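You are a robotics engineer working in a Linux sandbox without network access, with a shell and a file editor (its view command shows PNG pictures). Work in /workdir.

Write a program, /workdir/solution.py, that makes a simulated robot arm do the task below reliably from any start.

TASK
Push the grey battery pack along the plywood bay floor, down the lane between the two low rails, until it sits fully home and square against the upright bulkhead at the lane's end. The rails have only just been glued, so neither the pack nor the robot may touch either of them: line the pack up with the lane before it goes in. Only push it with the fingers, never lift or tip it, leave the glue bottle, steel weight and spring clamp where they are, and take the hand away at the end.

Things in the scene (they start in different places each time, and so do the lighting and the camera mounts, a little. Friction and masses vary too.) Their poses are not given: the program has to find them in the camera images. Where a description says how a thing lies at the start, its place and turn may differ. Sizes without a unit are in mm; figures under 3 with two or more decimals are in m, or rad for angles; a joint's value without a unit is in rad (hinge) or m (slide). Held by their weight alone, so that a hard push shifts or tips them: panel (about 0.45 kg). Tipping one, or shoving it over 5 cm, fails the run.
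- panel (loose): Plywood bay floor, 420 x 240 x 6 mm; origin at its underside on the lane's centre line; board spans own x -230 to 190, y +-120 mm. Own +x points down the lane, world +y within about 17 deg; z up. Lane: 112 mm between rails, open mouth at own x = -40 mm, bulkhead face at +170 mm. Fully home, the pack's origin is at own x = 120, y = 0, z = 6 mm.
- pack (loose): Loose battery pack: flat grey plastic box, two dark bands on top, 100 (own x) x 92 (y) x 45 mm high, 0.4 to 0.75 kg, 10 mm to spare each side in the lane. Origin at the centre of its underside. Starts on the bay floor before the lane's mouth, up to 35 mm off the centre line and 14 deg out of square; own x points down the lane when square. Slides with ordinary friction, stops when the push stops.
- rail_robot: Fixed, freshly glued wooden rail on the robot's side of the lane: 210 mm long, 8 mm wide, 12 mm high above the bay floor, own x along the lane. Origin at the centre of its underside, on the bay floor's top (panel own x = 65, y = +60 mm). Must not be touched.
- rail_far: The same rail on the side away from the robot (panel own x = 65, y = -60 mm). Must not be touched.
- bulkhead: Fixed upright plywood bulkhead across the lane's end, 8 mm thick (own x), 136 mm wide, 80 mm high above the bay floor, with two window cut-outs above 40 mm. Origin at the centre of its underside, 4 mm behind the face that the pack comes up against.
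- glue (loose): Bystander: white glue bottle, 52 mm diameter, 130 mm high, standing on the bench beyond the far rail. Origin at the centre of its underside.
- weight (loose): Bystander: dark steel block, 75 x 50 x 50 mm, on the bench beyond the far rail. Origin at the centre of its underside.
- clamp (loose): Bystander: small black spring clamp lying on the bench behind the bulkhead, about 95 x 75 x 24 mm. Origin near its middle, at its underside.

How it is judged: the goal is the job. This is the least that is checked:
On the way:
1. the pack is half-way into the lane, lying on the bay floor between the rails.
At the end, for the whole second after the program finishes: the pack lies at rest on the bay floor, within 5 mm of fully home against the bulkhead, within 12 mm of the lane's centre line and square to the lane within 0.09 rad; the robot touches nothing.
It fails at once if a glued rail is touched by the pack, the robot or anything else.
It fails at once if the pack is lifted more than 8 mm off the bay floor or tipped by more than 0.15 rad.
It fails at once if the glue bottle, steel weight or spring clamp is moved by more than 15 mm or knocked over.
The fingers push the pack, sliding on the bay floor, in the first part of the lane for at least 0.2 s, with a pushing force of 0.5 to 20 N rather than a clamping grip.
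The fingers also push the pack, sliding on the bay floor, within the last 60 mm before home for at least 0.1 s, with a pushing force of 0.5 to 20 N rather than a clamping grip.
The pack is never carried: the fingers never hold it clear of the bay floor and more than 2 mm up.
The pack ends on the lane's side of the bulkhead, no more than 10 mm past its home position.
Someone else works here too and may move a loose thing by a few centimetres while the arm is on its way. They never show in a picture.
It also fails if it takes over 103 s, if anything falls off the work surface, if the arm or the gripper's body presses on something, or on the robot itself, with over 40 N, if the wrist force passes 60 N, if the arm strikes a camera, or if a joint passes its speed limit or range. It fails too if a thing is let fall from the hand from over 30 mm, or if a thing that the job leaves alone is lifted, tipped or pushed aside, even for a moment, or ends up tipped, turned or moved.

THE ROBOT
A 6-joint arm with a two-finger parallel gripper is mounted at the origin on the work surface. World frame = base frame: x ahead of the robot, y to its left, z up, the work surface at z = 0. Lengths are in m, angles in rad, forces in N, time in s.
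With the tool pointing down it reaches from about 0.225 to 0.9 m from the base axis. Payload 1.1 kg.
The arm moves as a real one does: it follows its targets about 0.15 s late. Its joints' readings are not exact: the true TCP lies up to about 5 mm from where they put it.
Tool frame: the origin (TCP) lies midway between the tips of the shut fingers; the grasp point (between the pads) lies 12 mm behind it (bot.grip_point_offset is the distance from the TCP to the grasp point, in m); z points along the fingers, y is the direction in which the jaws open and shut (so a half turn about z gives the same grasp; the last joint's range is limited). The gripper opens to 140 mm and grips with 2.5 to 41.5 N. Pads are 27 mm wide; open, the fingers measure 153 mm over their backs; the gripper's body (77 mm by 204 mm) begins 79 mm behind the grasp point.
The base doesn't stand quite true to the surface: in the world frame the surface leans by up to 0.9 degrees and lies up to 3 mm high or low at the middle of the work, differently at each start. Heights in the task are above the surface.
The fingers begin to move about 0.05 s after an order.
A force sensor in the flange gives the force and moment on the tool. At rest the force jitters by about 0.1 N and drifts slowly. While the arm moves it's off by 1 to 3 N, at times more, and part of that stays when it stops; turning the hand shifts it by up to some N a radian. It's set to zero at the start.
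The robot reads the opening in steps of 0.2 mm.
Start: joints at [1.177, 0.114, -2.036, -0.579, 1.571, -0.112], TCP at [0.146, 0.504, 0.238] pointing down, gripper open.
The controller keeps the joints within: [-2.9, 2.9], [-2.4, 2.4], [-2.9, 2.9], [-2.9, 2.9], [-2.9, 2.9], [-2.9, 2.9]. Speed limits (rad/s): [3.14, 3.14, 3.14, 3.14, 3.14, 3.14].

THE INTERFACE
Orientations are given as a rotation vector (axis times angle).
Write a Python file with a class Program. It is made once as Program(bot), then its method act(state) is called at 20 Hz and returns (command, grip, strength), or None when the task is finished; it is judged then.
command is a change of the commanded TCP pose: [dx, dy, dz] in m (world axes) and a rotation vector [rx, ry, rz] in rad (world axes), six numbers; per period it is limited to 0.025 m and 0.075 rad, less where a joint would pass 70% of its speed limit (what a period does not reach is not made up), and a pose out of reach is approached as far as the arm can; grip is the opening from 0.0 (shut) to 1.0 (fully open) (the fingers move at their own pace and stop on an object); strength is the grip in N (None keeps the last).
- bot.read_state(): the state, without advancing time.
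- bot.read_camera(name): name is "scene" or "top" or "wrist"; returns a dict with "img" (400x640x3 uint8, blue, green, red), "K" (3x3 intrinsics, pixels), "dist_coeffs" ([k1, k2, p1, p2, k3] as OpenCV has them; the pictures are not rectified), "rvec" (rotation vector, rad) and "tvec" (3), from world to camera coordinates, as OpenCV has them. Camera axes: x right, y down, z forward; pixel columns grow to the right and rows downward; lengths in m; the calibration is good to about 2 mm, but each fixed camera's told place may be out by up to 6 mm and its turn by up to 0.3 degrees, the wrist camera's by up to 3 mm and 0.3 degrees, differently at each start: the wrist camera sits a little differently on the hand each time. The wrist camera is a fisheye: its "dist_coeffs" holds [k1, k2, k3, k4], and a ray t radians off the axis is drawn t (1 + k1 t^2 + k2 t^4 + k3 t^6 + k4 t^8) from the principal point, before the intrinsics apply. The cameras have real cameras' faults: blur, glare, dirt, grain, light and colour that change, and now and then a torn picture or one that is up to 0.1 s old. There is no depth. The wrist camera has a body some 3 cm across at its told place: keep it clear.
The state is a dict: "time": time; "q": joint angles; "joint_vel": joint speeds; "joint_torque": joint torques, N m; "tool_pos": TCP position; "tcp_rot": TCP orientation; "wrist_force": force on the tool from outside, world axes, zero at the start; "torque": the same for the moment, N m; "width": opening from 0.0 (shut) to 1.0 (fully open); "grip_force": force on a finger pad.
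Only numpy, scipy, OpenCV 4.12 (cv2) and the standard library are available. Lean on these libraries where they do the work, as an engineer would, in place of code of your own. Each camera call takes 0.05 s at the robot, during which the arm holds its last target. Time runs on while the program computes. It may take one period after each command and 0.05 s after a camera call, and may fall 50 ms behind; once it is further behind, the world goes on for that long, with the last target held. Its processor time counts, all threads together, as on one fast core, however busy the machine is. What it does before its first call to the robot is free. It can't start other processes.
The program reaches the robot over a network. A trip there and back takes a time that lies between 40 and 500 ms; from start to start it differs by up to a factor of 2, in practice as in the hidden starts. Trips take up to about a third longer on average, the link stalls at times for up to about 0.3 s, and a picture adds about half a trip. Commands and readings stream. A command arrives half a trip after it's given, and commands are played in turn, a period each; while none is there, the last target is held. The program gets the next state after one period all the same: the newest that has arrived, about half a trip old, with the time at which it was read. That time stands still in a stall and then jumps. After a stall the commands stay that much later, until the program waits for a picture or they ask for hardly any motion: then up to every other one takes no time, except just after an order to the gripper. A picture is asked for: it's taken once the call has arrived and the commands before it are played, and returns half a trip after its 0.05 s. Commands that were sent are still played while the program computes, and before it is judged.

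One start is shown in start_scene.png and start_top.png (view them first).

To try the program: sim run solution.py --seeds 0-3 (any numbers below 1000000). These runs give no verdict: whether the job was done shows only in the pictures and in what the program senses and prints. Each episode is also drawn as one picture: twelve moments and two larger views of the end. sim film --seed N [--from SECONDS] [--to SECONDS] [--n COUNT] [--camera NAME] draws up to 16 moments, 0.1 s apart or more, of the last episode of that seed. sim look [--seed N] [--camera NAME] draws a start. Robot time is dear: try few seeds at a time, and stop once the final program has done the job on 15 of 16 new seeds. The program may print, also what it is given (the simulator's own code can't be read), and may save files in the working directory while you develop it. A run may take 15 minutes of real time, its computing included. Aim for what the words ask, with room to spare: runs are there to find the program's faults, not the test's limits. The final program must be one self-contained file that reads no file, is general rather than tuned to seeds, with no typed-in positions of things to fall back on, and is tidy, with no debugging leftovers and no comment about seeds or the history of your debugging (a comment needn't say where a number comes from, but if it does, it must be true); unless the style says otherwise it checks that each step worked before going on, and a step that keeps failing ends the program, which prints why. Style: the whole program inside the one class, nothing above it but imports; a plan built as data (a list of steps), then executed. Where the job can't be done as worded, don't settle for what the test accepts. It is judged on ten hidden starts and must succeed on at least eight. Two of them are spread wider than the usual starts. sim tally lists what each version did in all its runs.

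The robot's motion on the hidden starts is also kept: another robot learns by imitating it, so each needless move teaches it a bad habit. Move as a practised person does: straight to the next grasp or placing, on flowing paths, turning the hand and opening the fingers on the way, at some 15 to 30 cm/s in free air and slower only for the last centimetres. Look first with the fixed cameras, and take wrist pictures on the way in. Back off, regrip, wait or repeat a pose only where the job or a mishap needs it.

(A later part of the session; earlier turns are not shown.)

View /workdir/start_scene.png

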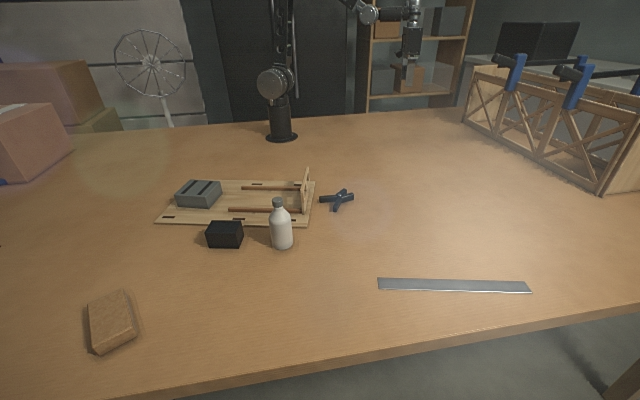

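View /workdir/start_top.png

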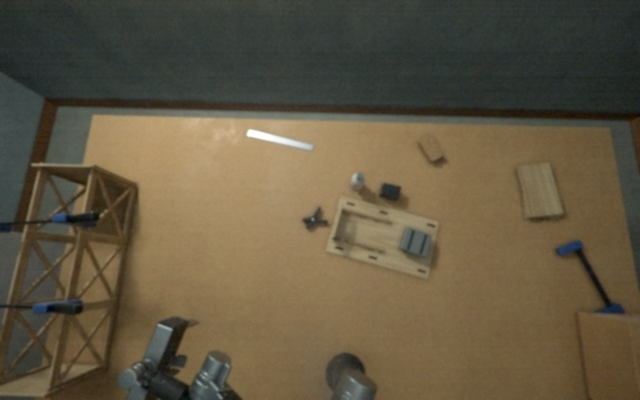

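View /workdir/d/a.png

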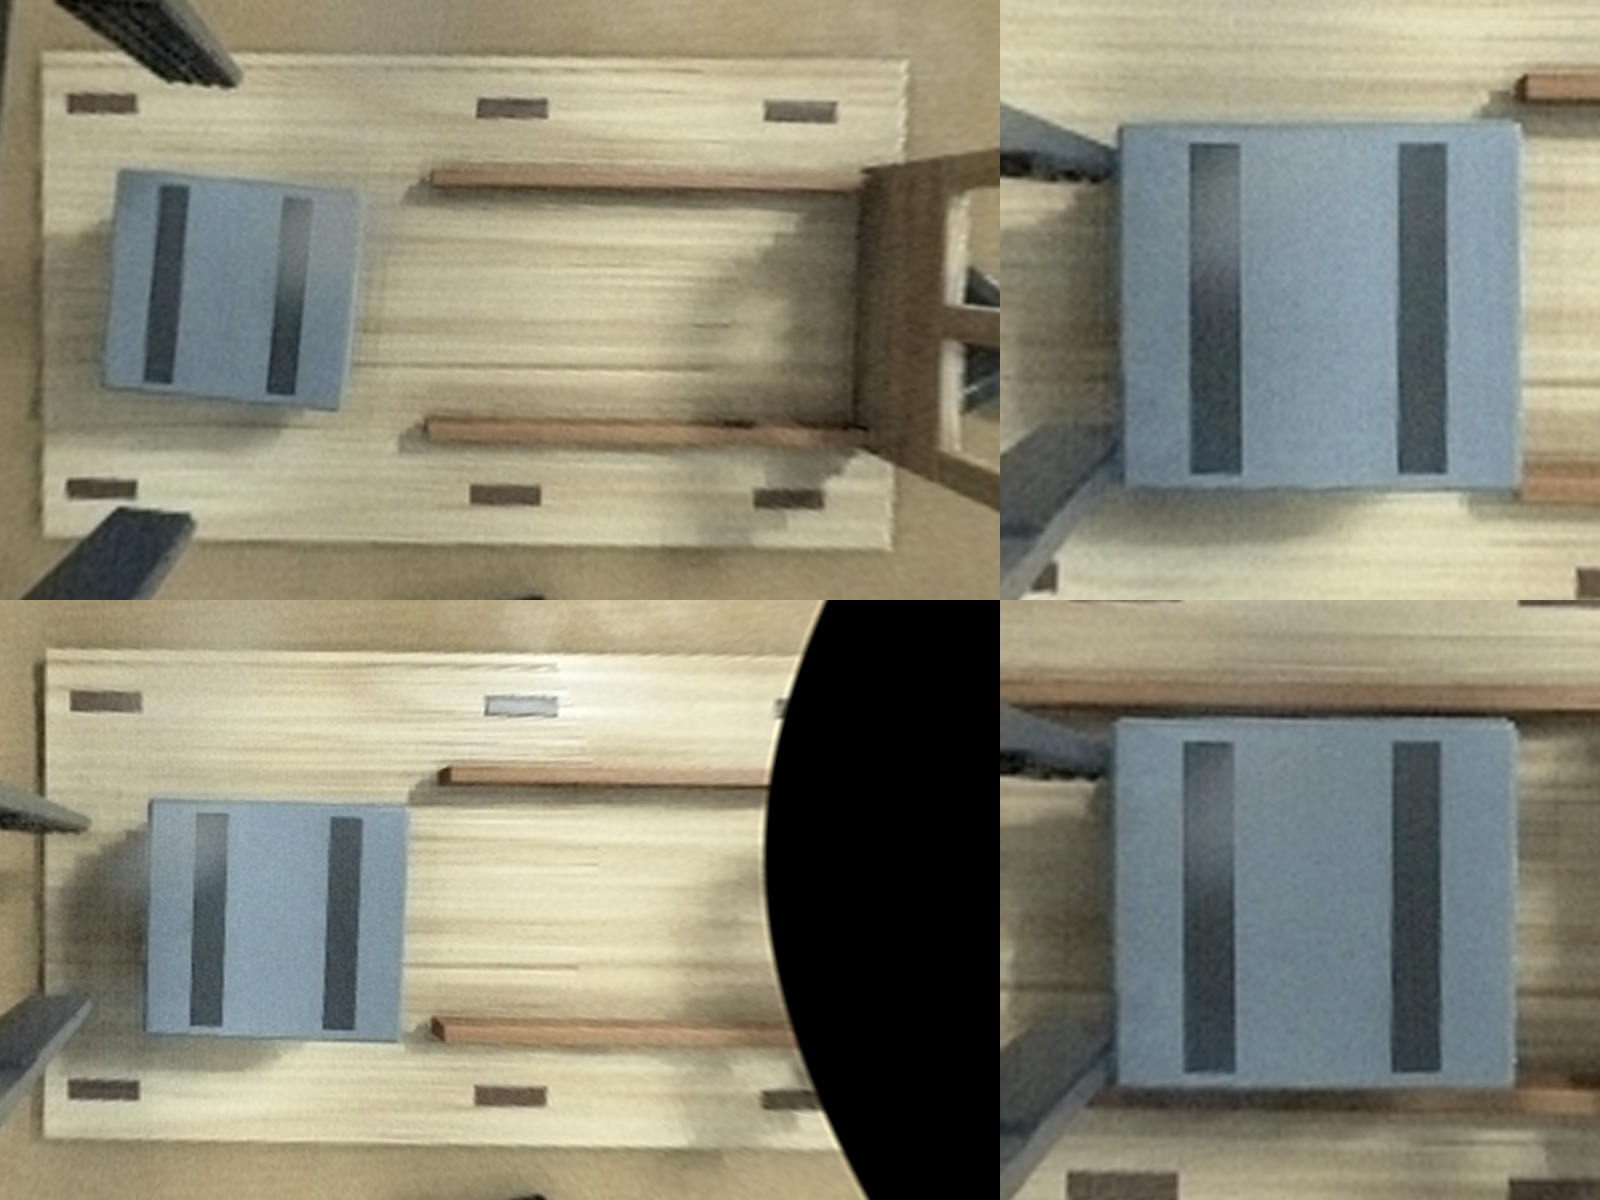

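```bash
cd /workdir; cat > solution.py <<'E'
import cv2
import numpy as np
from scipy.ndimage import gaussian_filter1d
from scipy.optimize import least_squares
from scipy.spatial.transform import Rotation


class Program:
    """Pushes the battery pack down the lane until it is home against the bulkhead.

    The fixed cameras find the bay; wrist pictures then measure the pack against the lane.
    A pack too far out of line is first nudged sideways with one open finger. Two spread
    fingers then push its rear face, which squares it and steers it onto the centre line.

    The lane frame is the panel's own, with z = 0 on the bay floor. In that frame the pack's
    pose is (x, y, yaw) and the hand's is (x, y, z, yaw).
    """

    PERIOD = 0.05

    # The things, as boxes (centre x, centre y, half length, half width) and heights.
    BOARD, BOARD_THICKNESS = (-0.02, 0.0, 0.21, 0.12), 0.006
    SLOTS = [(x, y, 0.0175, 0.005) for x in (-0.2, 0.0, 0.14) for y in (-0.095, 0.095)]
    RAILS, RAIL_HEIGHT = [(0.065, y, 0.105, 0.004) for y in (-0.06, 0.06)], 0.012
    BULKHEAD, BULKHEAD_HEIGHT = (0.174, 0.0, 0.004, 0.068), 0.08
    HALF_LENGTH, HALF_WIDTH, PACK_HEIGHT = 0.05, 0.046, 0.045
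    PACK = (0.0, 0.0, HALF_LENGTH, HALF_WIDTH)
    BANDS = [(x, 0.0, 0.006, 0.041) for x in (-0.026, 0.026)]
    MOUTH_X, HOME_X, HALF_LANE = -0.04, 0.12, 0.056
    GATE_X = MOUTH_X - HALF_LENGTH - 0.006      # the pack waits here until it is seen to fit

    # The hand.
    FULL_OPENING, PUSH_OPENING, HALF_PAD = 0.14, 0.066, 0.0135
    REACH = HALF_LENGTH + HALF_PAD              # from the TCP to the pack's centre in a push
    STANDOFF = 0.012                            # from a finger to the pack before a push
    PUSH_Z, CLEAR_Z, HOVER_Z = 0.023, 0.062, 0.08
    FAST, NEAR, PUSH, STEER, CREEP = 0.28, 0.15, 0.10, 0.05, 0.025
    TURN_RATE, FORCE_LIMIT = 0.8, 16.0

    # How the pack slides.
    GYRATION = 0.055                            # friction moment over friction force
    SIDE_SLOPE = 0.4                            # sideways per forward travel that fingers hold
    LEVER = 0.03                                # usable offset of a push from a face's middle

    def __init__(self, bot):
        self.bot = bot
        self.state = None
        self.target = None                      # commanded x, y, z, yaw in the world
        self.opening = self.FULL_OPENING
        self.bay = None                         # the floor's x, y, z, yaw, pitch, roll in the world
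        self.pack = None
        self.touching = False                   # the fingers lie against the pack's rear face
        # Each step: name, action, check, complaint, and the step to resume from if it fails.
        self.plan = [
            ("survey", self.survey, self.pack_on_floor,
             "no pack on the bay floor in the fixed cameras", "survey"),
            ("approach", self.approach, self.pack_on_floor,
             "the pack is not on the bay floor", "approach"),
            ("line up", self.line_up, self.can_steer_in,
             "the pack is too far out of line to steer in", "line up"),
            ("push to mouth", self.push_to_mouth, self.fits_lane,
             "the pack would pass too close to a rail", "line up"),
            ("push down lane", self.push_down_lane, self.nearly_home,
             "the pack did not follow the lane", "line up"),
            ("seat and leave", self.seat_and_leave, self.is_home,
             "the pack is not home and square", "seat and leave"),
        ]
        self.run = self.execute()

    def act(self, state):
        self.state = state
        if self.target is None:
            x_axis = Rotation.from_rotvec(state["tcp_rot"]).apply([1, 0, 0])
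            self.target = np.r_[state["tool_pos"], np.arctan2(x_axis[1], x_axis[0])]
        return next(self.run, None)

    def execute(self, tries=4):
        names = [step[0] for step in self.plan]
        failures = dict.fromkeys(names, 0)
        index = 0
        while index < len(self.plan):
            name, action, check, complaint, resume = self.plan[index]
            try:
                yield from action()
                trouble = None if check() else complaint
            except RuntimeError as error:
                trouble = str(error)
            if trouble is None:
                index += 1
                continue
            failures[name] += 1
            if failures[name] == tries:
                print(f"Giving up: '{name}' failed {tries} times: {trouble}.")
                if self.bay is not None:
                    yield from self.glide(self.way_up(), guarded=False)
                return
            print(f"'{name}': {trouble}; trying again from '{resume}'.")
            index = names.index(resume)
        print(f"Done: the pack is {1e3 * (self.HOME_X - self.pack[0]):.1f} mm from home, "
              f"{1e3 * self.pack[1]:.1f} mm off centre, {self.pack[2]:.3f} rad out of square.")

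    # ------------------------------------------------------------------ steps

    def survey(self):
        yield self.command(self.target)
        views = [self.picture(name) for name in ("top", "scene")]
        score, (x, y, yaw) = self.find_board(views, (0.55, 0.0), (0.3, 0.45), np.pi / 2, 0.55, 0.004)
        if score < 0.1:
            raise RuntimeError("the fixed cameras do not show the bay")
        bay = np.array([x, y, self.BOARD_THICKNESS, yaw, 0.0, 0.0])
        score, pack = self.find_pack(views, bay)
        if score < 0.15:
            raise RuntimeError("the fixed cameras do not show the pack")
        self.bay, self.pack = bay, pack

    def approach(self):
        if self.can_steer_in():
            pose, self.opening = self.behind(self.pack, self.STANDOFF), self.PUSH_OPENING
        else:
            side, along, _ = self.choose_nudge()
            pose = self.beside(self.pack, side, along, self.STANDOFF)
        yield from self.glide([(self.at_height(pose, self.HOVER_Z), self.FAST)], blend=0.16)
        yield from self.look()

    def line_up(self):
        if not self.can_steer_in():
            yield from self.nudge()
        elif not self.touching:
            yield from self.get_behind()
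        yield from self.look()

    def nudge(self):
        side, along, goal = self.choose_nudge()
        start = self.beside(self.pack, side, along, self.STANDOFF)
        if self.is_low():
            yield from self.glide(self.way_up())
        self.opening = self.FULL_OPENING
        yield from self.glide(self.way_down(start) + [
            (self.beside(self.pack, side, along, 0.0), self.STEER),
            (self.beside(goal, side, along, 0.0), self.STEER)])
        self.pack = goal
        yield from self.glide([
            (self.beside(goal, side, along - 0.006, self.STANDOFF), self.PUSH),
            (self.behind(goal, self.STANDOFF), self.NEAR)])
        self.opening = self.PUSH_OPENING

    def get_behind(self):
        if self.is_low():
            yield from self.glide(self.way_up())
        self.opening = self.PUSH_OPENING
        yield from self.glide(self.way_down(self.behind(self.pack, self.STANDOFF)))

    def push_to_mouth(self):
        if self.pack[0] > self.GATE_X - 0.002 and self.touching:
            return
        yield from self.await_fingers()
        goal = np.array([self.GATE_X, 0.0, 0.0]) if self.pack[0] < self.GATE_X - 0.01 else self.pack
        path = [(self.behind(self.pack, 0.0), self.STEER), (self.behind(goal, 0.0), self.STEER)]
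        yield from self.glide(path)
        self.pack, self.touching = goal, True
        yield from self.look()

    def push_down_lane(self):
        end = self.HOME_X - 0.01
        centred = min(self.pack[0] + 0.035, end)
        yield from self.push_through([(centred, self.PUSH), (end, self.PUSH)])
        yield from self.look()

    def seat_and_leave(self):
        if not self.touching:
            yield from self.get_behind()
            yield from self.glide([(self.behind(self.pack, -0.002), self.CREEP)])
            self.touching = True
            yield from self.look()
        yield from self.push_through([(self.HOME_X + 0.001, self.CREEP)], centre=False)
        yield from self.hold(2)
        yield from self.glide(self.way_up(self.HOVER_Z + 0.02))
        yield from self.look()

    def push_through(self, stations, centre=True):
        """Pushes the pack through (x, speed) stations, keeping the hold the fingers have on it."""
        hand = self.hand()
        offset = hand[:2] - self.pack[:2]
        y, yaw = 0.0, 0.0
        if centre:
            offset = offset @ self.turn(hand[3])
        else:
            y, yaw = self.pack[1], hand[3]
        yield from self.glide([(np.array([x + offset[0], y + offset[1], hand[2], yaw]), speed)
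                               for x, speed in stations])
        self.pack = np.array([stations[-1][0], y, yaw])

    # ------------------------------------------------------------------ checks

    def pack_on_floor(self):
        x, y, half_x, half_y = self.BOARD
        return abs(self.pack[0] - x) < half_x and abs(self.pack[1] - y) < half_y

    def can_steer_in(self):
        return self.steering_effort(*self.pack) < 1.0 or self.fits_lane()

    def fits_lane(self):
        return self.HALF_LANE - self.HALF_WIDTH - self.misfit(*self.pack[1:]) > 0.004

    def nearly_home(self):
        return self.fits_lane() and self.HOME_X - self.pack[0] < 0.02

    def is_home(self):
        return abs(self.HOME_X - self.pack[0]) < 0.0025 and self.fits_lane() and abs(self.pack[2]) < 0.05

    # ------------------------------------------------------------------ pushing mechanics

    def misfit(self, y, yaw):
        """How much of the lane's spare width the pack uses up."""
        return np.abs(y) + self.HALF_LENGTH * np.abs(yaw)

    def steering_effort(self, x, y, yaw):
        """The share of what two fingers can do from behind that centring by the gate takes."""
        travel = np.maximum(self.GATE_X - x, 0.001)
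        sideways = np.abs(y) / self.SIDE_SLOPE
        turning = np.abs(self.GYRATION ** 2 * yaw + self.HALF_LENGTH * y) / self.LEVER
        return np.maximum(sideways, turning) / travel

    def choose_nudge(self):
        """The side push that leaves the least steering: side, place along it, the pack's goal."""
        x, y, yaw = self.pack
        shift, along, drag = (grid.ravel() for grid in np.meshgrid(
            np.arange(-0.0795, 0.08, 0.001), np.linspace(-self.LEVER, self.LEVER, 31), [0.0, 0.2, 0.4]))
        side, back = -np.sign(shift), drag * np.abs(shift)
        spin = (along * shift + side * self.HALF_WIDTH * back) / self.GYRATION ** 2
        heading = yaw + spin / 2
        goal = np.array([x - back * np.cos(heading) - shift * np.sin(heading),
                         y - back * np.sin(heading) + shift * np.cos(heading), yaw + spin])
        front = goal[0] + self.HALF_LENGTH + self.HALF_WIDTH * np.abs(goal[2])
        cramped = np.maximum(front - (self.MOUTH_X - 0.025), 0.0)
        cost = (self.misfit(*goal[1:]) + 0.005 * np.minimum(self.steering_effort(*goal), 3.0)
                + 0.5 * cramped + 0.004 * drag + 0.03 * np.abs(along))
        best = np.argmin(cost)
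        return side[best], along[best], goal[:, best]

    def behind(self, pack, gap):
        """Hand pose with both fingers a gap short of the pack's rear face."""
        return np.r_[pack[:2] + self.turn(pack[2]) @ [-self.REACH - gap, 0.0], self.PUSH_Z, pack[2]]

    def beside(self, pack, side, along, gap):
        """Hand pose, fully open astride the pack, with one pad a gap short of its side."""
        across = side * (self.HALF_WIDTH + gap - self.FULL_OPENING / 2)
        return np.r_[pack[:2] + self.turn(pack[2]) @ [along, across], self.PUSH_Z, pack[2]]

    # ------------------------------------------------------------------ motion

    def hand(self):
        position = (self.target[:3] - self.bay[:3]) @ self.axes(self.bay)
        return np.r_[position, self.target[3] - self.bay[3]]

    def is_low(self):
        return self.hand()[2] < self.CLEAR_Z - 0.005

    @staticmethod
    def at_height(pose, z):
        return np.r_[pose[:2], z, pose[3]]

    def way_down(self, pose):
        return [(self.at_height(pose, self.CLEAR_Z), self.NEAR), (pose, self.PUSH)]

    def way_up(self, z=HOVER_Z):
        """Backs the fingers off the pack and raises them."""
        hand = self.hand()
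        if self.touching:
            hand[:2] -= self.turn(hand[3]) @ [0.014, 0.0]
        self.touching = False
        return [(hand, self.PUSH), (self.at_height(hand, max(z, hand[2])), self.NEAR)]

    def command(self, target):
        step, self.target = target - self.target, target
        return np.r_[step[:3], 0.0, 0.0, step[3]], self.opening / self.FULL_OPENING, 20.0

    def hold(self, periods):
        for _ in range(periods):
            yield self.command(self.target)

    def await_fingers(self):
        for _ in range(40):
            if abs(self.state["width"] * self.FULL_OPENING - self.opening) < 0.02:
                return
            yield from self.hold(1)
        raise RuntimeError("the fingers do not reach their opening")

    def glide(self, path, blend=0.07, guarded=True):
        """Moves through (hand pose, speed) waypoints, rounding the corners over `blend` seconds."""
        poses, times = [self.target], [0.0]
        for pose, speed in path:
            pose = np.r_[self.bay[:3] + self.axes(self.bay) @ pose[:3], self.bay[3] + pose[3]]
            change = pose - poses[-1]
            times.append(times[-1] + max(np.linalg.norm(change[:3]) / speed,
                                         abs(change[3]) / self.TURN_RATE, 1e-3))
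            poses.append(pose)
        margin = round(2.5 * blend / self.PERIOD)
        clock = self.PERIOD * np.arange(-margin, np.ceil(times[-1] / self.PERIOD) + margin + 1)
        track = np.column_stack([np.interp(clock, times, axis) for axis in np.transpose(poses)])
        track = gaussian_filter1d(track, blend / self.PERIOD, axis=0, mode="nearest", radius=margin)
        rest_force = self.state["wrist_force"]
        for index in range(2, len(track)):
            if guarded and np.linalg.norm(self.state["wrist_force"] - rest_force) > self.FORCE_LIMIT:
                for target in track[max(index - 12, 0):index][::-1]:
                    yield self.command(target)
                self.touching = False
                yield from self.look()
                raise RuntimeError("the hand met something that does not give way")
            yield self.command(track[index])

    # ------------------------------------------------------------------ camera geometry

    @staticmethod
    def turn(angle):
        return np.array([[np.cos(angle), -np.sin(angle)], [np.sin(angle), np.cos(angle)]])

    @staticmethod
    def axes(bay):
        return Rotation.from_euler("ZYX", bay[3:6]).as_matrix()

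    def picture(self, name):
        view = dict(self.bot.read_camera(name))
        view["fisheye"] = name == "wrist"
        view["R"] = Rotation.from_rotvec(view["rvec"]).as_matrix()
        view["eye"] = -view["R"].T @ view["tvec"]
        return view

    @staticmethod
    def project(view, points):
        """Pixels of world points; the radial terms of either lens model."""
        rays = points @ view["R"].T + view["tvec"]
        radius = np.hypot(rays[..., 0], rays[..., 1]) + 1e-9
        k = view["dist_coeffs"]
        if view["fisheye"]:
            spread, terms = np.arctan2(radius, rays[..., 2]), k[:4]
        else:
            spread, terms = radius / rays[..., 2], k[[0, 1, 4]]
        scale = spread * np.polyval(np.r_[terms[::-1], 1.0], spread ** 2) / radius
        return rays[..., :2] * scale[..., None] * np.diag(view["K"])[:2] + view["K"][:2, 2]

    @staticmethod
    def in_sight(view, pixels):
        """Whether pixels lie in the picture and, at the wrist, above the gripper's body."""
        height, width = view["img"].shape[:2]
        if view["fisheye"]:
            height = view["K"][1, 2] + 0.35 * view["K"][1, 1]
        return np.all((pixels > 4) & (pixels < [width - 5, height - 5]), axis=-1)

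    # ------------------------------------------------------------------ search by template

    def find_board(self, views, centre, span, yaw, yaw_span, cell):
        shades = ([(self.BOARD, 0.15)] + [(slot, -0.6) for slot in self.SLOTS]
                  + [(rail, -0.15) for rail in self.RAILS])
        return self.match(views, shades, self.BOARD_THICKNESS, centre, span, yaw, yaw_span, cell)

    def find_pack(self, views, bay):
        shades = [(self.PACK, -0.4)] + [(band, -1.2) for band in self.BANDS]
        centre = bay[:2] + self.turn(bay[3]) @ self.BOARD[:2]
        score, pose = self.match(views, shades, bay[2] + self.PACK_HEIGHT, centre, (0.16, 0.22),
                                 bay[3], 0.55, 0.003)
        return score, np.r_[(pose[:2] - bay[:2]) @ self.turn(bay[3]), pose[2] - bay[3]]

    def match(self, views, shades, z, centre, span, yaw, yaw_span, cell):
        """Finds a flat pattern of shaded boxes at height z: its score and its world x, y, yaw."""
        def detail(image):
            return cv2.GaussianBlur(image, (0, 0), 0.003 / cell) - cv2.GaussianBlur(image, (0, 0), 0.012 / cell)

        def grid(counts):
            return cell * np.stack(np.meshgrid(*(np.arange(-n, n + 1) for n in counts)), axis=-1)

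        x, y, half_x, half_y = shades[0][0]
        radius = round(np.hypot(abs(x) + half_x + 0.008, abs(y) + half_y + 0.008) / cell)
        places = grid([round(s / cell) + radius for s in span]) + centre
        maps = []
        for view in views:
            pixels = self.project(view, np.dstack([places, np.full(places.shape[:2], z)]))
            shade = np.log(cv2.cvtColor(view["img"], cv2.COLOR_BGR2GRAY).astype(np.float32) + 8)
            flat = cv2.remap(shade, pixels.astype(np.float32), None, cv2.INTER_LINEAR,
                             borderMode=cv2.BORDER_REPLICATE)
            maps.append(np.clip(detail(flat), -0.12, 0.12) * self.in_sight(view, pixels))
        own = grid([radius, radius])
        pattern = np.zeros(own.shape[:2], np.float32)
        for box, value in shades:
            cover = np.clip((box[2:] - np.abs(own - box[:2])) / cell + 0.5, 0, 1).prod(axis=-1)
            pattern += cover * (value - pattern)
        pattern, evidence = detail(pattern), np.mean(maps, axis=0)
        evidence[::2, ::2] += 1e-3                # keeps the correlation defined where nothing is seen
        best = (-1.0, None)
        for angle in yaw + np.arange(-yaw_span, yaw_span + 0.01, 0.04):
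            warp = cv2.getRotationMatrix2D((radius, radius), -np.degrees(angle), 1.0)
            scores = cv2.matchTemplate(evidence, cv2.warpAffine(pattern, warp, pattern.shape), cv2.TM_CCOEFF_NORMED)
            _, score, _, (column, row) = cv2.minMaxLoc(scores)
            if score > best[0]:
                best = (score, np.r_[places[row + radius, column + radius], angle])
        return best

    # ------------------------------------------------------------------ measuring by edges

    def look(self):
        """Measures the bay and the pack in a wrist picture, searching if they are not where expected."""
        yield from self.hold(1)
        for _ in range(3):
            view = self.picture("wrist")
            self.state = self.bot.read_state()
            bay, pack, bay_seen, pack_seen = self.fit(view, self.bay, self.pack)
            if not bay_seen:
                _, pose = self.find_board([view], self.bay[:2], (0.07, 0.07), self.bay[3], 0.32, 0.003)
                bay = self.bay.copy()
                bay[[0, 1, 3]] = pose
            if not (bay_seen and pack_seen):
                bay, pack, bay_seen, pack_seen = self.fit(view, bay, self.find_pack([view], bay)[1])
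            if bay_seen and pack_seen:
                self.bay, self.pack = bay, pack
                return
            yield from self.hold(1)
        raise RuntimeError("the wrist camera does not show the bay and the pack clearly")

    @staticmethod
    def outline(box, top, bottom, eye, contrast, spacing):
        """Samples a box's silhouette; rows of point, outward normal and colour step outwards."""
        rows = []
        for axis, sign in ((0, -1), (0, 1), (1, -1), (1, 1)):
            reach = box[3 - axis] - 0.003
            offsets = np.linspace(-reach, reach, max(2, round(2 * reach / spacing)))
            side = np.zeros((len(offsets), 9))
            side[:, axis] = box[axis] + sign * box[2 + axis]
            side[:, 1 - axis] = box[1 - axis] + offsets
            side[:, 2] = bottom if sign * (eye[axis] - side[0, axis]) > 0 else top
            side[:, 3 + axis] = sign
            side[:, 6:] = contrast
            rows.append(side)
        return np.vstack(rows)

    @staticmethod
    def hidden(points, eye, box, height):
        """Whether a box standing on the floor, grown a little, lies between the eye and each point."""
        half = np.add(box[2:], 0.004)
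        corners = np.array([[*(box[:2] - half), 0.0], [*(box[:2] + half), height]])
        crossings = (corners[:, None] - eye) / (points - eye + 1e-12)
        enter, leave = crossings.min(axis=0).max(axis=1), crossings.max(axis=0).min(axis=1)
        return (enter < leave) & (enter < 1.0)

    def visible_edges(self, view, bay, pack):
        """Edge samples of the bay and of the pack, each in its own frame, and which are the pack's."""
        lighter, less_red, less_blue = np.full(3, 1 / 3), np.array([0, 1, -1]), np.array([-0.5, 0, 0.5])
        eye = (view["eye"] - bay[:3]) @ self.axes(bay)
        on_bay = np.vstack([self.outline(self.BOARD, 0, 0, eye, -lighter, 0.012)]
                           + [self.outline(slot, 0, 0, eye, lighter, 0.005) for slot in self.SLOTS]
                           + [self.outline(rail, self.RAIL_HEIGHT, 0, eye, less_red, 0.012) for rail in self.RAILS])

        def from_pack(points):
            return np.c_[(points[:, :2] - pack[:2]) @ self.turn(pack[2]), points[:, 2]]

        pack_eye, top = from_pack(eye[None])[0], self.PACK_HEIGHT
        on_bay = on_bay[~self.hidden(from_pack(on_bay), pack_eye, self.PACK, top)]
        on_pack = np.vstack([self.outline(self.PACK, top, 0, pack_eye, less_blue, 0.007)]
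                            + [self.outline(band, top, top, pack_eye, lighter, 0.005) for band in self.BANDS])
        edges = np.vstack([on_bay, on_pack])
        of_pack = np.arange(len(edges)) >= len(on_bay)
        points = self.in_lane(edges[:, :3], of_pack, pack)
        keep = (self.in_sight(view, self.project(view, bay[:3] + points @ self.axes(bay).T))
                & ~self.hidden(points, eye, self.BULKHEAD, self.BULKHEAD_HEIGHT))
        return edges[keep], of_pack[keep]

    def in_lane(self, points, of_pack, pack):
        points = points.copy()
        points[of_pack, :2] = points[of_pack, :2] @ self.turn(pack[2]).T + pack[:2]
        return points

    def fit(self, view, bay, pack):
        """Fits the edges of bay and pack to a picture: both poses, and whether each was truly seen."""
        image = cv2.GaussianBlur(view["img"].astype(np.float32), (0, 0), 0.8)
        brightness = cv2.blur(image.mean(axis=2), (15, 15))
        pose = np.r_[bay, pack]
        for reach in (7.0, 4.0, 2.5):
            edges, of_pack = self.visible_edges(view, pose[:6], pose[6:])
            if min(of_pack.sum(), (~of_pack).sum()) < 20:
                return bay, pack, False, False

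            def pixels(p, points=edges[:, :3]):
                return self.project(view, p[:3] + self.in_lane(points, of_pack, p[6:]) @ self.axes(p).T)

            expected = pixels(pose)
            along = pixels(pose, edges[:, :3] + 1e-3 * np.cross([0, 0, 1], edges[:, 3:6])) - expected
            along /= np.linalg.norm(along, axis=1, keepdims=True)
            normal = along @ self.turn(-np.pi / 2)
            steps = np.arange(-reach - 0.5, reach + 0.6, 0.25)
            probes = expected[:, None] + steps[:, None] * normal[:, None]
            colours = np.mean([cv2.remap(image, (probes + s * along[:, None]).astype(np.float32), None,
                                         cv2.INTER_LINEAR) for s in (-1, 0, 1)], axis=0)
            level = brightness[expected[:, 1].astype(int), expected[:, 0].astype(int)] + 10
            profile = np.einsum("nsc,nc->ns", colours, edges[:, 6:]) / level[:, None]
            slope = gaussian_filter1d(profile, 2.0, axis=1, order=1, mode="nearest") * 4
            peak = np.argmax(slope * np.exp(-0.3 * (steps / reach) ** 2), axis=1)
            found = expected + steps[peak, None] * normal
            strength = slope[np.arange(len(peak)), peak]
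            weight = np.clip(strength / 0.04, 0, 1) * (np.abs(steps[peak]) < reach)

            def misses(p):
                return np.sum((pixels(p) - found) * normal, axis=1)

            def residuals(p):
                return np.r_[weight * misses(p), (p[2] - self.BOARD_THICKNESS) / 0.02, p[4:6] / 0.02]

            pose = least_squares(residuals, pose, loss="soft_l1", f_scale=0.4, x_scale="jac",
                                 ftol=1e-3, max_nfev=8).x
        agree = (np.abs(misses(pose)) < 1.0) & (weight > 0.3)
        facing_x = edges[:, 3] != 0
        self.shares = [agree[(of_pack == thing) & (facing_x == way)].sum() / max(((of_pack == thing) & (facing_x == way)).sum(), 4)
                  for thing in (False, True) for way in (False, True)]
        self.dbg = (edges, of_pack, pixels(pose), found, agree, misses(pose), normal)
        return pose[:6], pose[6:], min(self.shares[:2]) > 0.45, min(self.shares[2:]) > 0.55
E
cat > off.py <<'E'
import pickle,time,numpy as np,cv2
from solution import *
np.set_printoptions(precision=3,suppress=True,linewidth=170)
class B:
    def read_camera(s,n): return s.d[n]
b=B();P=Program(b)
def view(c,n='wrist'):
    b.d={n:c};return P.picture(n)
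def draw(v,k=3):
    e,op,px,f,ag,m,n=P.dbg
    im=cv2.resize(v['img'],None,fx=k,fy=k,interpolation=cv2.INTER_CUBIC)
    for p,a in zip(px,ag): cv2.circle(im,tuple(((p+.5)*k-.5).round().astype(int).tolist()),2,(0,255,0) if a else (0,0,255),-1)
    return im[:280*k,210*k:450*k]
if __name__=='__main__':
    for k in range(8):
        d=pickle.load(open(f'd/start{k}.pkl','rb'));vs=[view(d[n],n) for n in('top','scene')];t=time.process_time()
        s,p=P.find_board(vs,(0.55, 0.0), (0.3, 0.45), np.pi / 2, 0.55, 0.004)
        s2,q=P.find_pack(vs,np.array([p[0],p[1],.006,p[2],0,0]))
        print(k,round(s,2),p,round(s2,2),q,time.process_time()-t)
    d,bb,p,pics,log=pickle.load(open('d/ex0.pkl','rb'))
    bay=np.array([bb[1],bb[2],.006,bb[3],0,0]);ims=[]
    for c,st,tp,yaw in pics:
        v=view(c);t=time.process_time()
        s0,pb=P.find_board([v],bay[:2],(.07,.07),bay[3],.32,.003);t0=time.process_time()
        s,pk=P.find_pack([v],bay);t1=time.process_time()
        bay,pk,a,b_=P.fit(v,bay,pk)
        h=(st['tool_pos']-bay[:3])@P.axes(bay)
        print(round(s0,2),pb,round(s,2),bay*1e3,pk*1e3,np.array(P.shares),(h[:2]-pk[:2])*1e3,np.array([t0-t,t1-t0,time.process_time()-t1]))
        ims.append(draw(v))
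    cv2.imwrite('d/a.png',np.vstack([np.hstack([ims[i] for i in r]) for r in((1,5,7),(8,9,11))]))
E
python3 off.py
```

View /workdir/d/a.png

```text
0 0.22 [0.61  0.02  1.261] 0.61 [-0.131  0.031  0.17 ] 0.10151797200000012
1 0.37 [0.55  0.176 1.861] 0.44 [-0.149 -0.012 -0.11 ] 0.08397263299999991
2 0.33 [ 0.49  -0.06   1.621] 0.59 [-0.143  0.    -0.11 ] 0.08094556800000019
3 0.35 [ 0.61  -0.076  1.301] 0.58 [-0.136 -0.007 -0.15 ] 0.08126561399999988
4 0.43 [0.642 0.06  1.341] 0.67 [-0.135  0.016 -0.23 ] 0.08134748000000003
5 0.42 [ 0.478 -0.008  1.501] 0.67 [-0.123  0.011 -0.07 ] 0.08427829099999995
6 0.42 [ 0.586 -0.056  1.421] 0.76 [-0.143  0.03   0.17 ] 0.081718752
7 0.38 [0.498 0.    1.461] 0.67 [-0.149 -0.011 -0.23 ] 0.08553039399999984
0.33 [ 0.481 -0.002  1.518] 0.53 [ 478.752   -3.511    8.495 1506.283  -12.252   19.587] [-123.199    8.127  -86.276] [0.926 0.889 0.971 1.   ] [ -3.602 105.921] [0.044 0.014 0.033]
0.33 [ 0.479 -0.004  1.506] 0.57 [ 478.881   -5.123   10.111 1505.549  -10.703   18.43 ] [-123.475    9.261  -84.242] [0.96 1.   1.   1.  ] [-2.393  3.074] [0.044 0.014 0.034]
0.29 [0.482 0.001 1.506] 0.58 [ 479.197   -4.887   10.385 1505.885   -9.175   17.534] [-124.378    9.158  -83.364] [0.938 0.966 1.    0.825] [-2.218  1.884] [0.044 0.014 0.028]
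0.3 [ 0.479 -0.002  1.506] 0.49 [ 479.305   -5.084   10.616 1505.496   -9.289   21.817] [-123.695   -2.189  -21.482] [0.942 0.964 0.846 0.86 ] [ -2.08  -21.501] [0.044 0.014 0.028]
0.3 [ 0.479 -0.005  1.505] 0.5 [ 478.667   -4.239   10.785 1505.799   -7.016   18.264] [-122.525   -2.964  -17.107] [0.975 0.833 1.    0.821] [-89.126   1.011] [0.043 0.014 0.027]
0.33 [ 0.479 -0.004  1.506] 0.5 [ 478.663   -4.219   10.783 1505.708   -6.457   18.141] [-122.566   -2.963  -16.745] [0.994 0.881 1.    0.845] [-89.462   1.07 ] [0.043 0.014 0.025]
0.36 [ 0.479 -0.004  1.506] 0.49 [ 478.915   -4.486   10.8   1506.208   -7.431   19.798] [-119.018   -1.218   12.742] [0.979 0.804 1.    0.869] [-63.176   0.125] [0.043 0.014 0.027]
0.35 [ 0.479 -0.001  1.506] 0.46 [ 478.834   -4.424   10.349 1504.554   -8.8     16.265] [-98.639  -1.372  14.665] [0.939 0.778 1.    0.952] [-63.224  -0.009] [0.042 0.013 0.028]
0.26 [ 0.482 -0.001  1.505] 0.42 [ 479.829   -5.258   10.993 1506.654   -2.809   20.469] [  -8.935 -155.389  207.817] [0.896 0.852 0.324 0.274] [-63.817 156.589] [0.042 0.014 0.028]
0.24 [ 0.48  -0.008  1.507] 0.37 [ 480.385   -5.695   11.536 1505.953    3.396   18.261] [   3.963 -153.209   22.294] [0.832 0.92  0.294 0.181] [ -6.496 156.12 ] [0.042 0.014 0.026]
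0.2 [ 0.48  -0.003  1.506] 0.32 [ 480.941   -6.101   11.626 1506.785    3.631   21.166] [ -15.386 -148.906  -86.094] [0.764 0.889 0.353 0.643] [ 53.306 152.575] [0.045 0.014 0.025]
0.19 [ 0.481 -0.     1.507] 0.35 [ 481.961    0.204   12.248 1509.704    6.6     18.807] [  58.881 -158.943 -267.902] [0.76  0.929 0.188 0.208] [ -2.537 163.164] [0.043 0.014 0.027]
```

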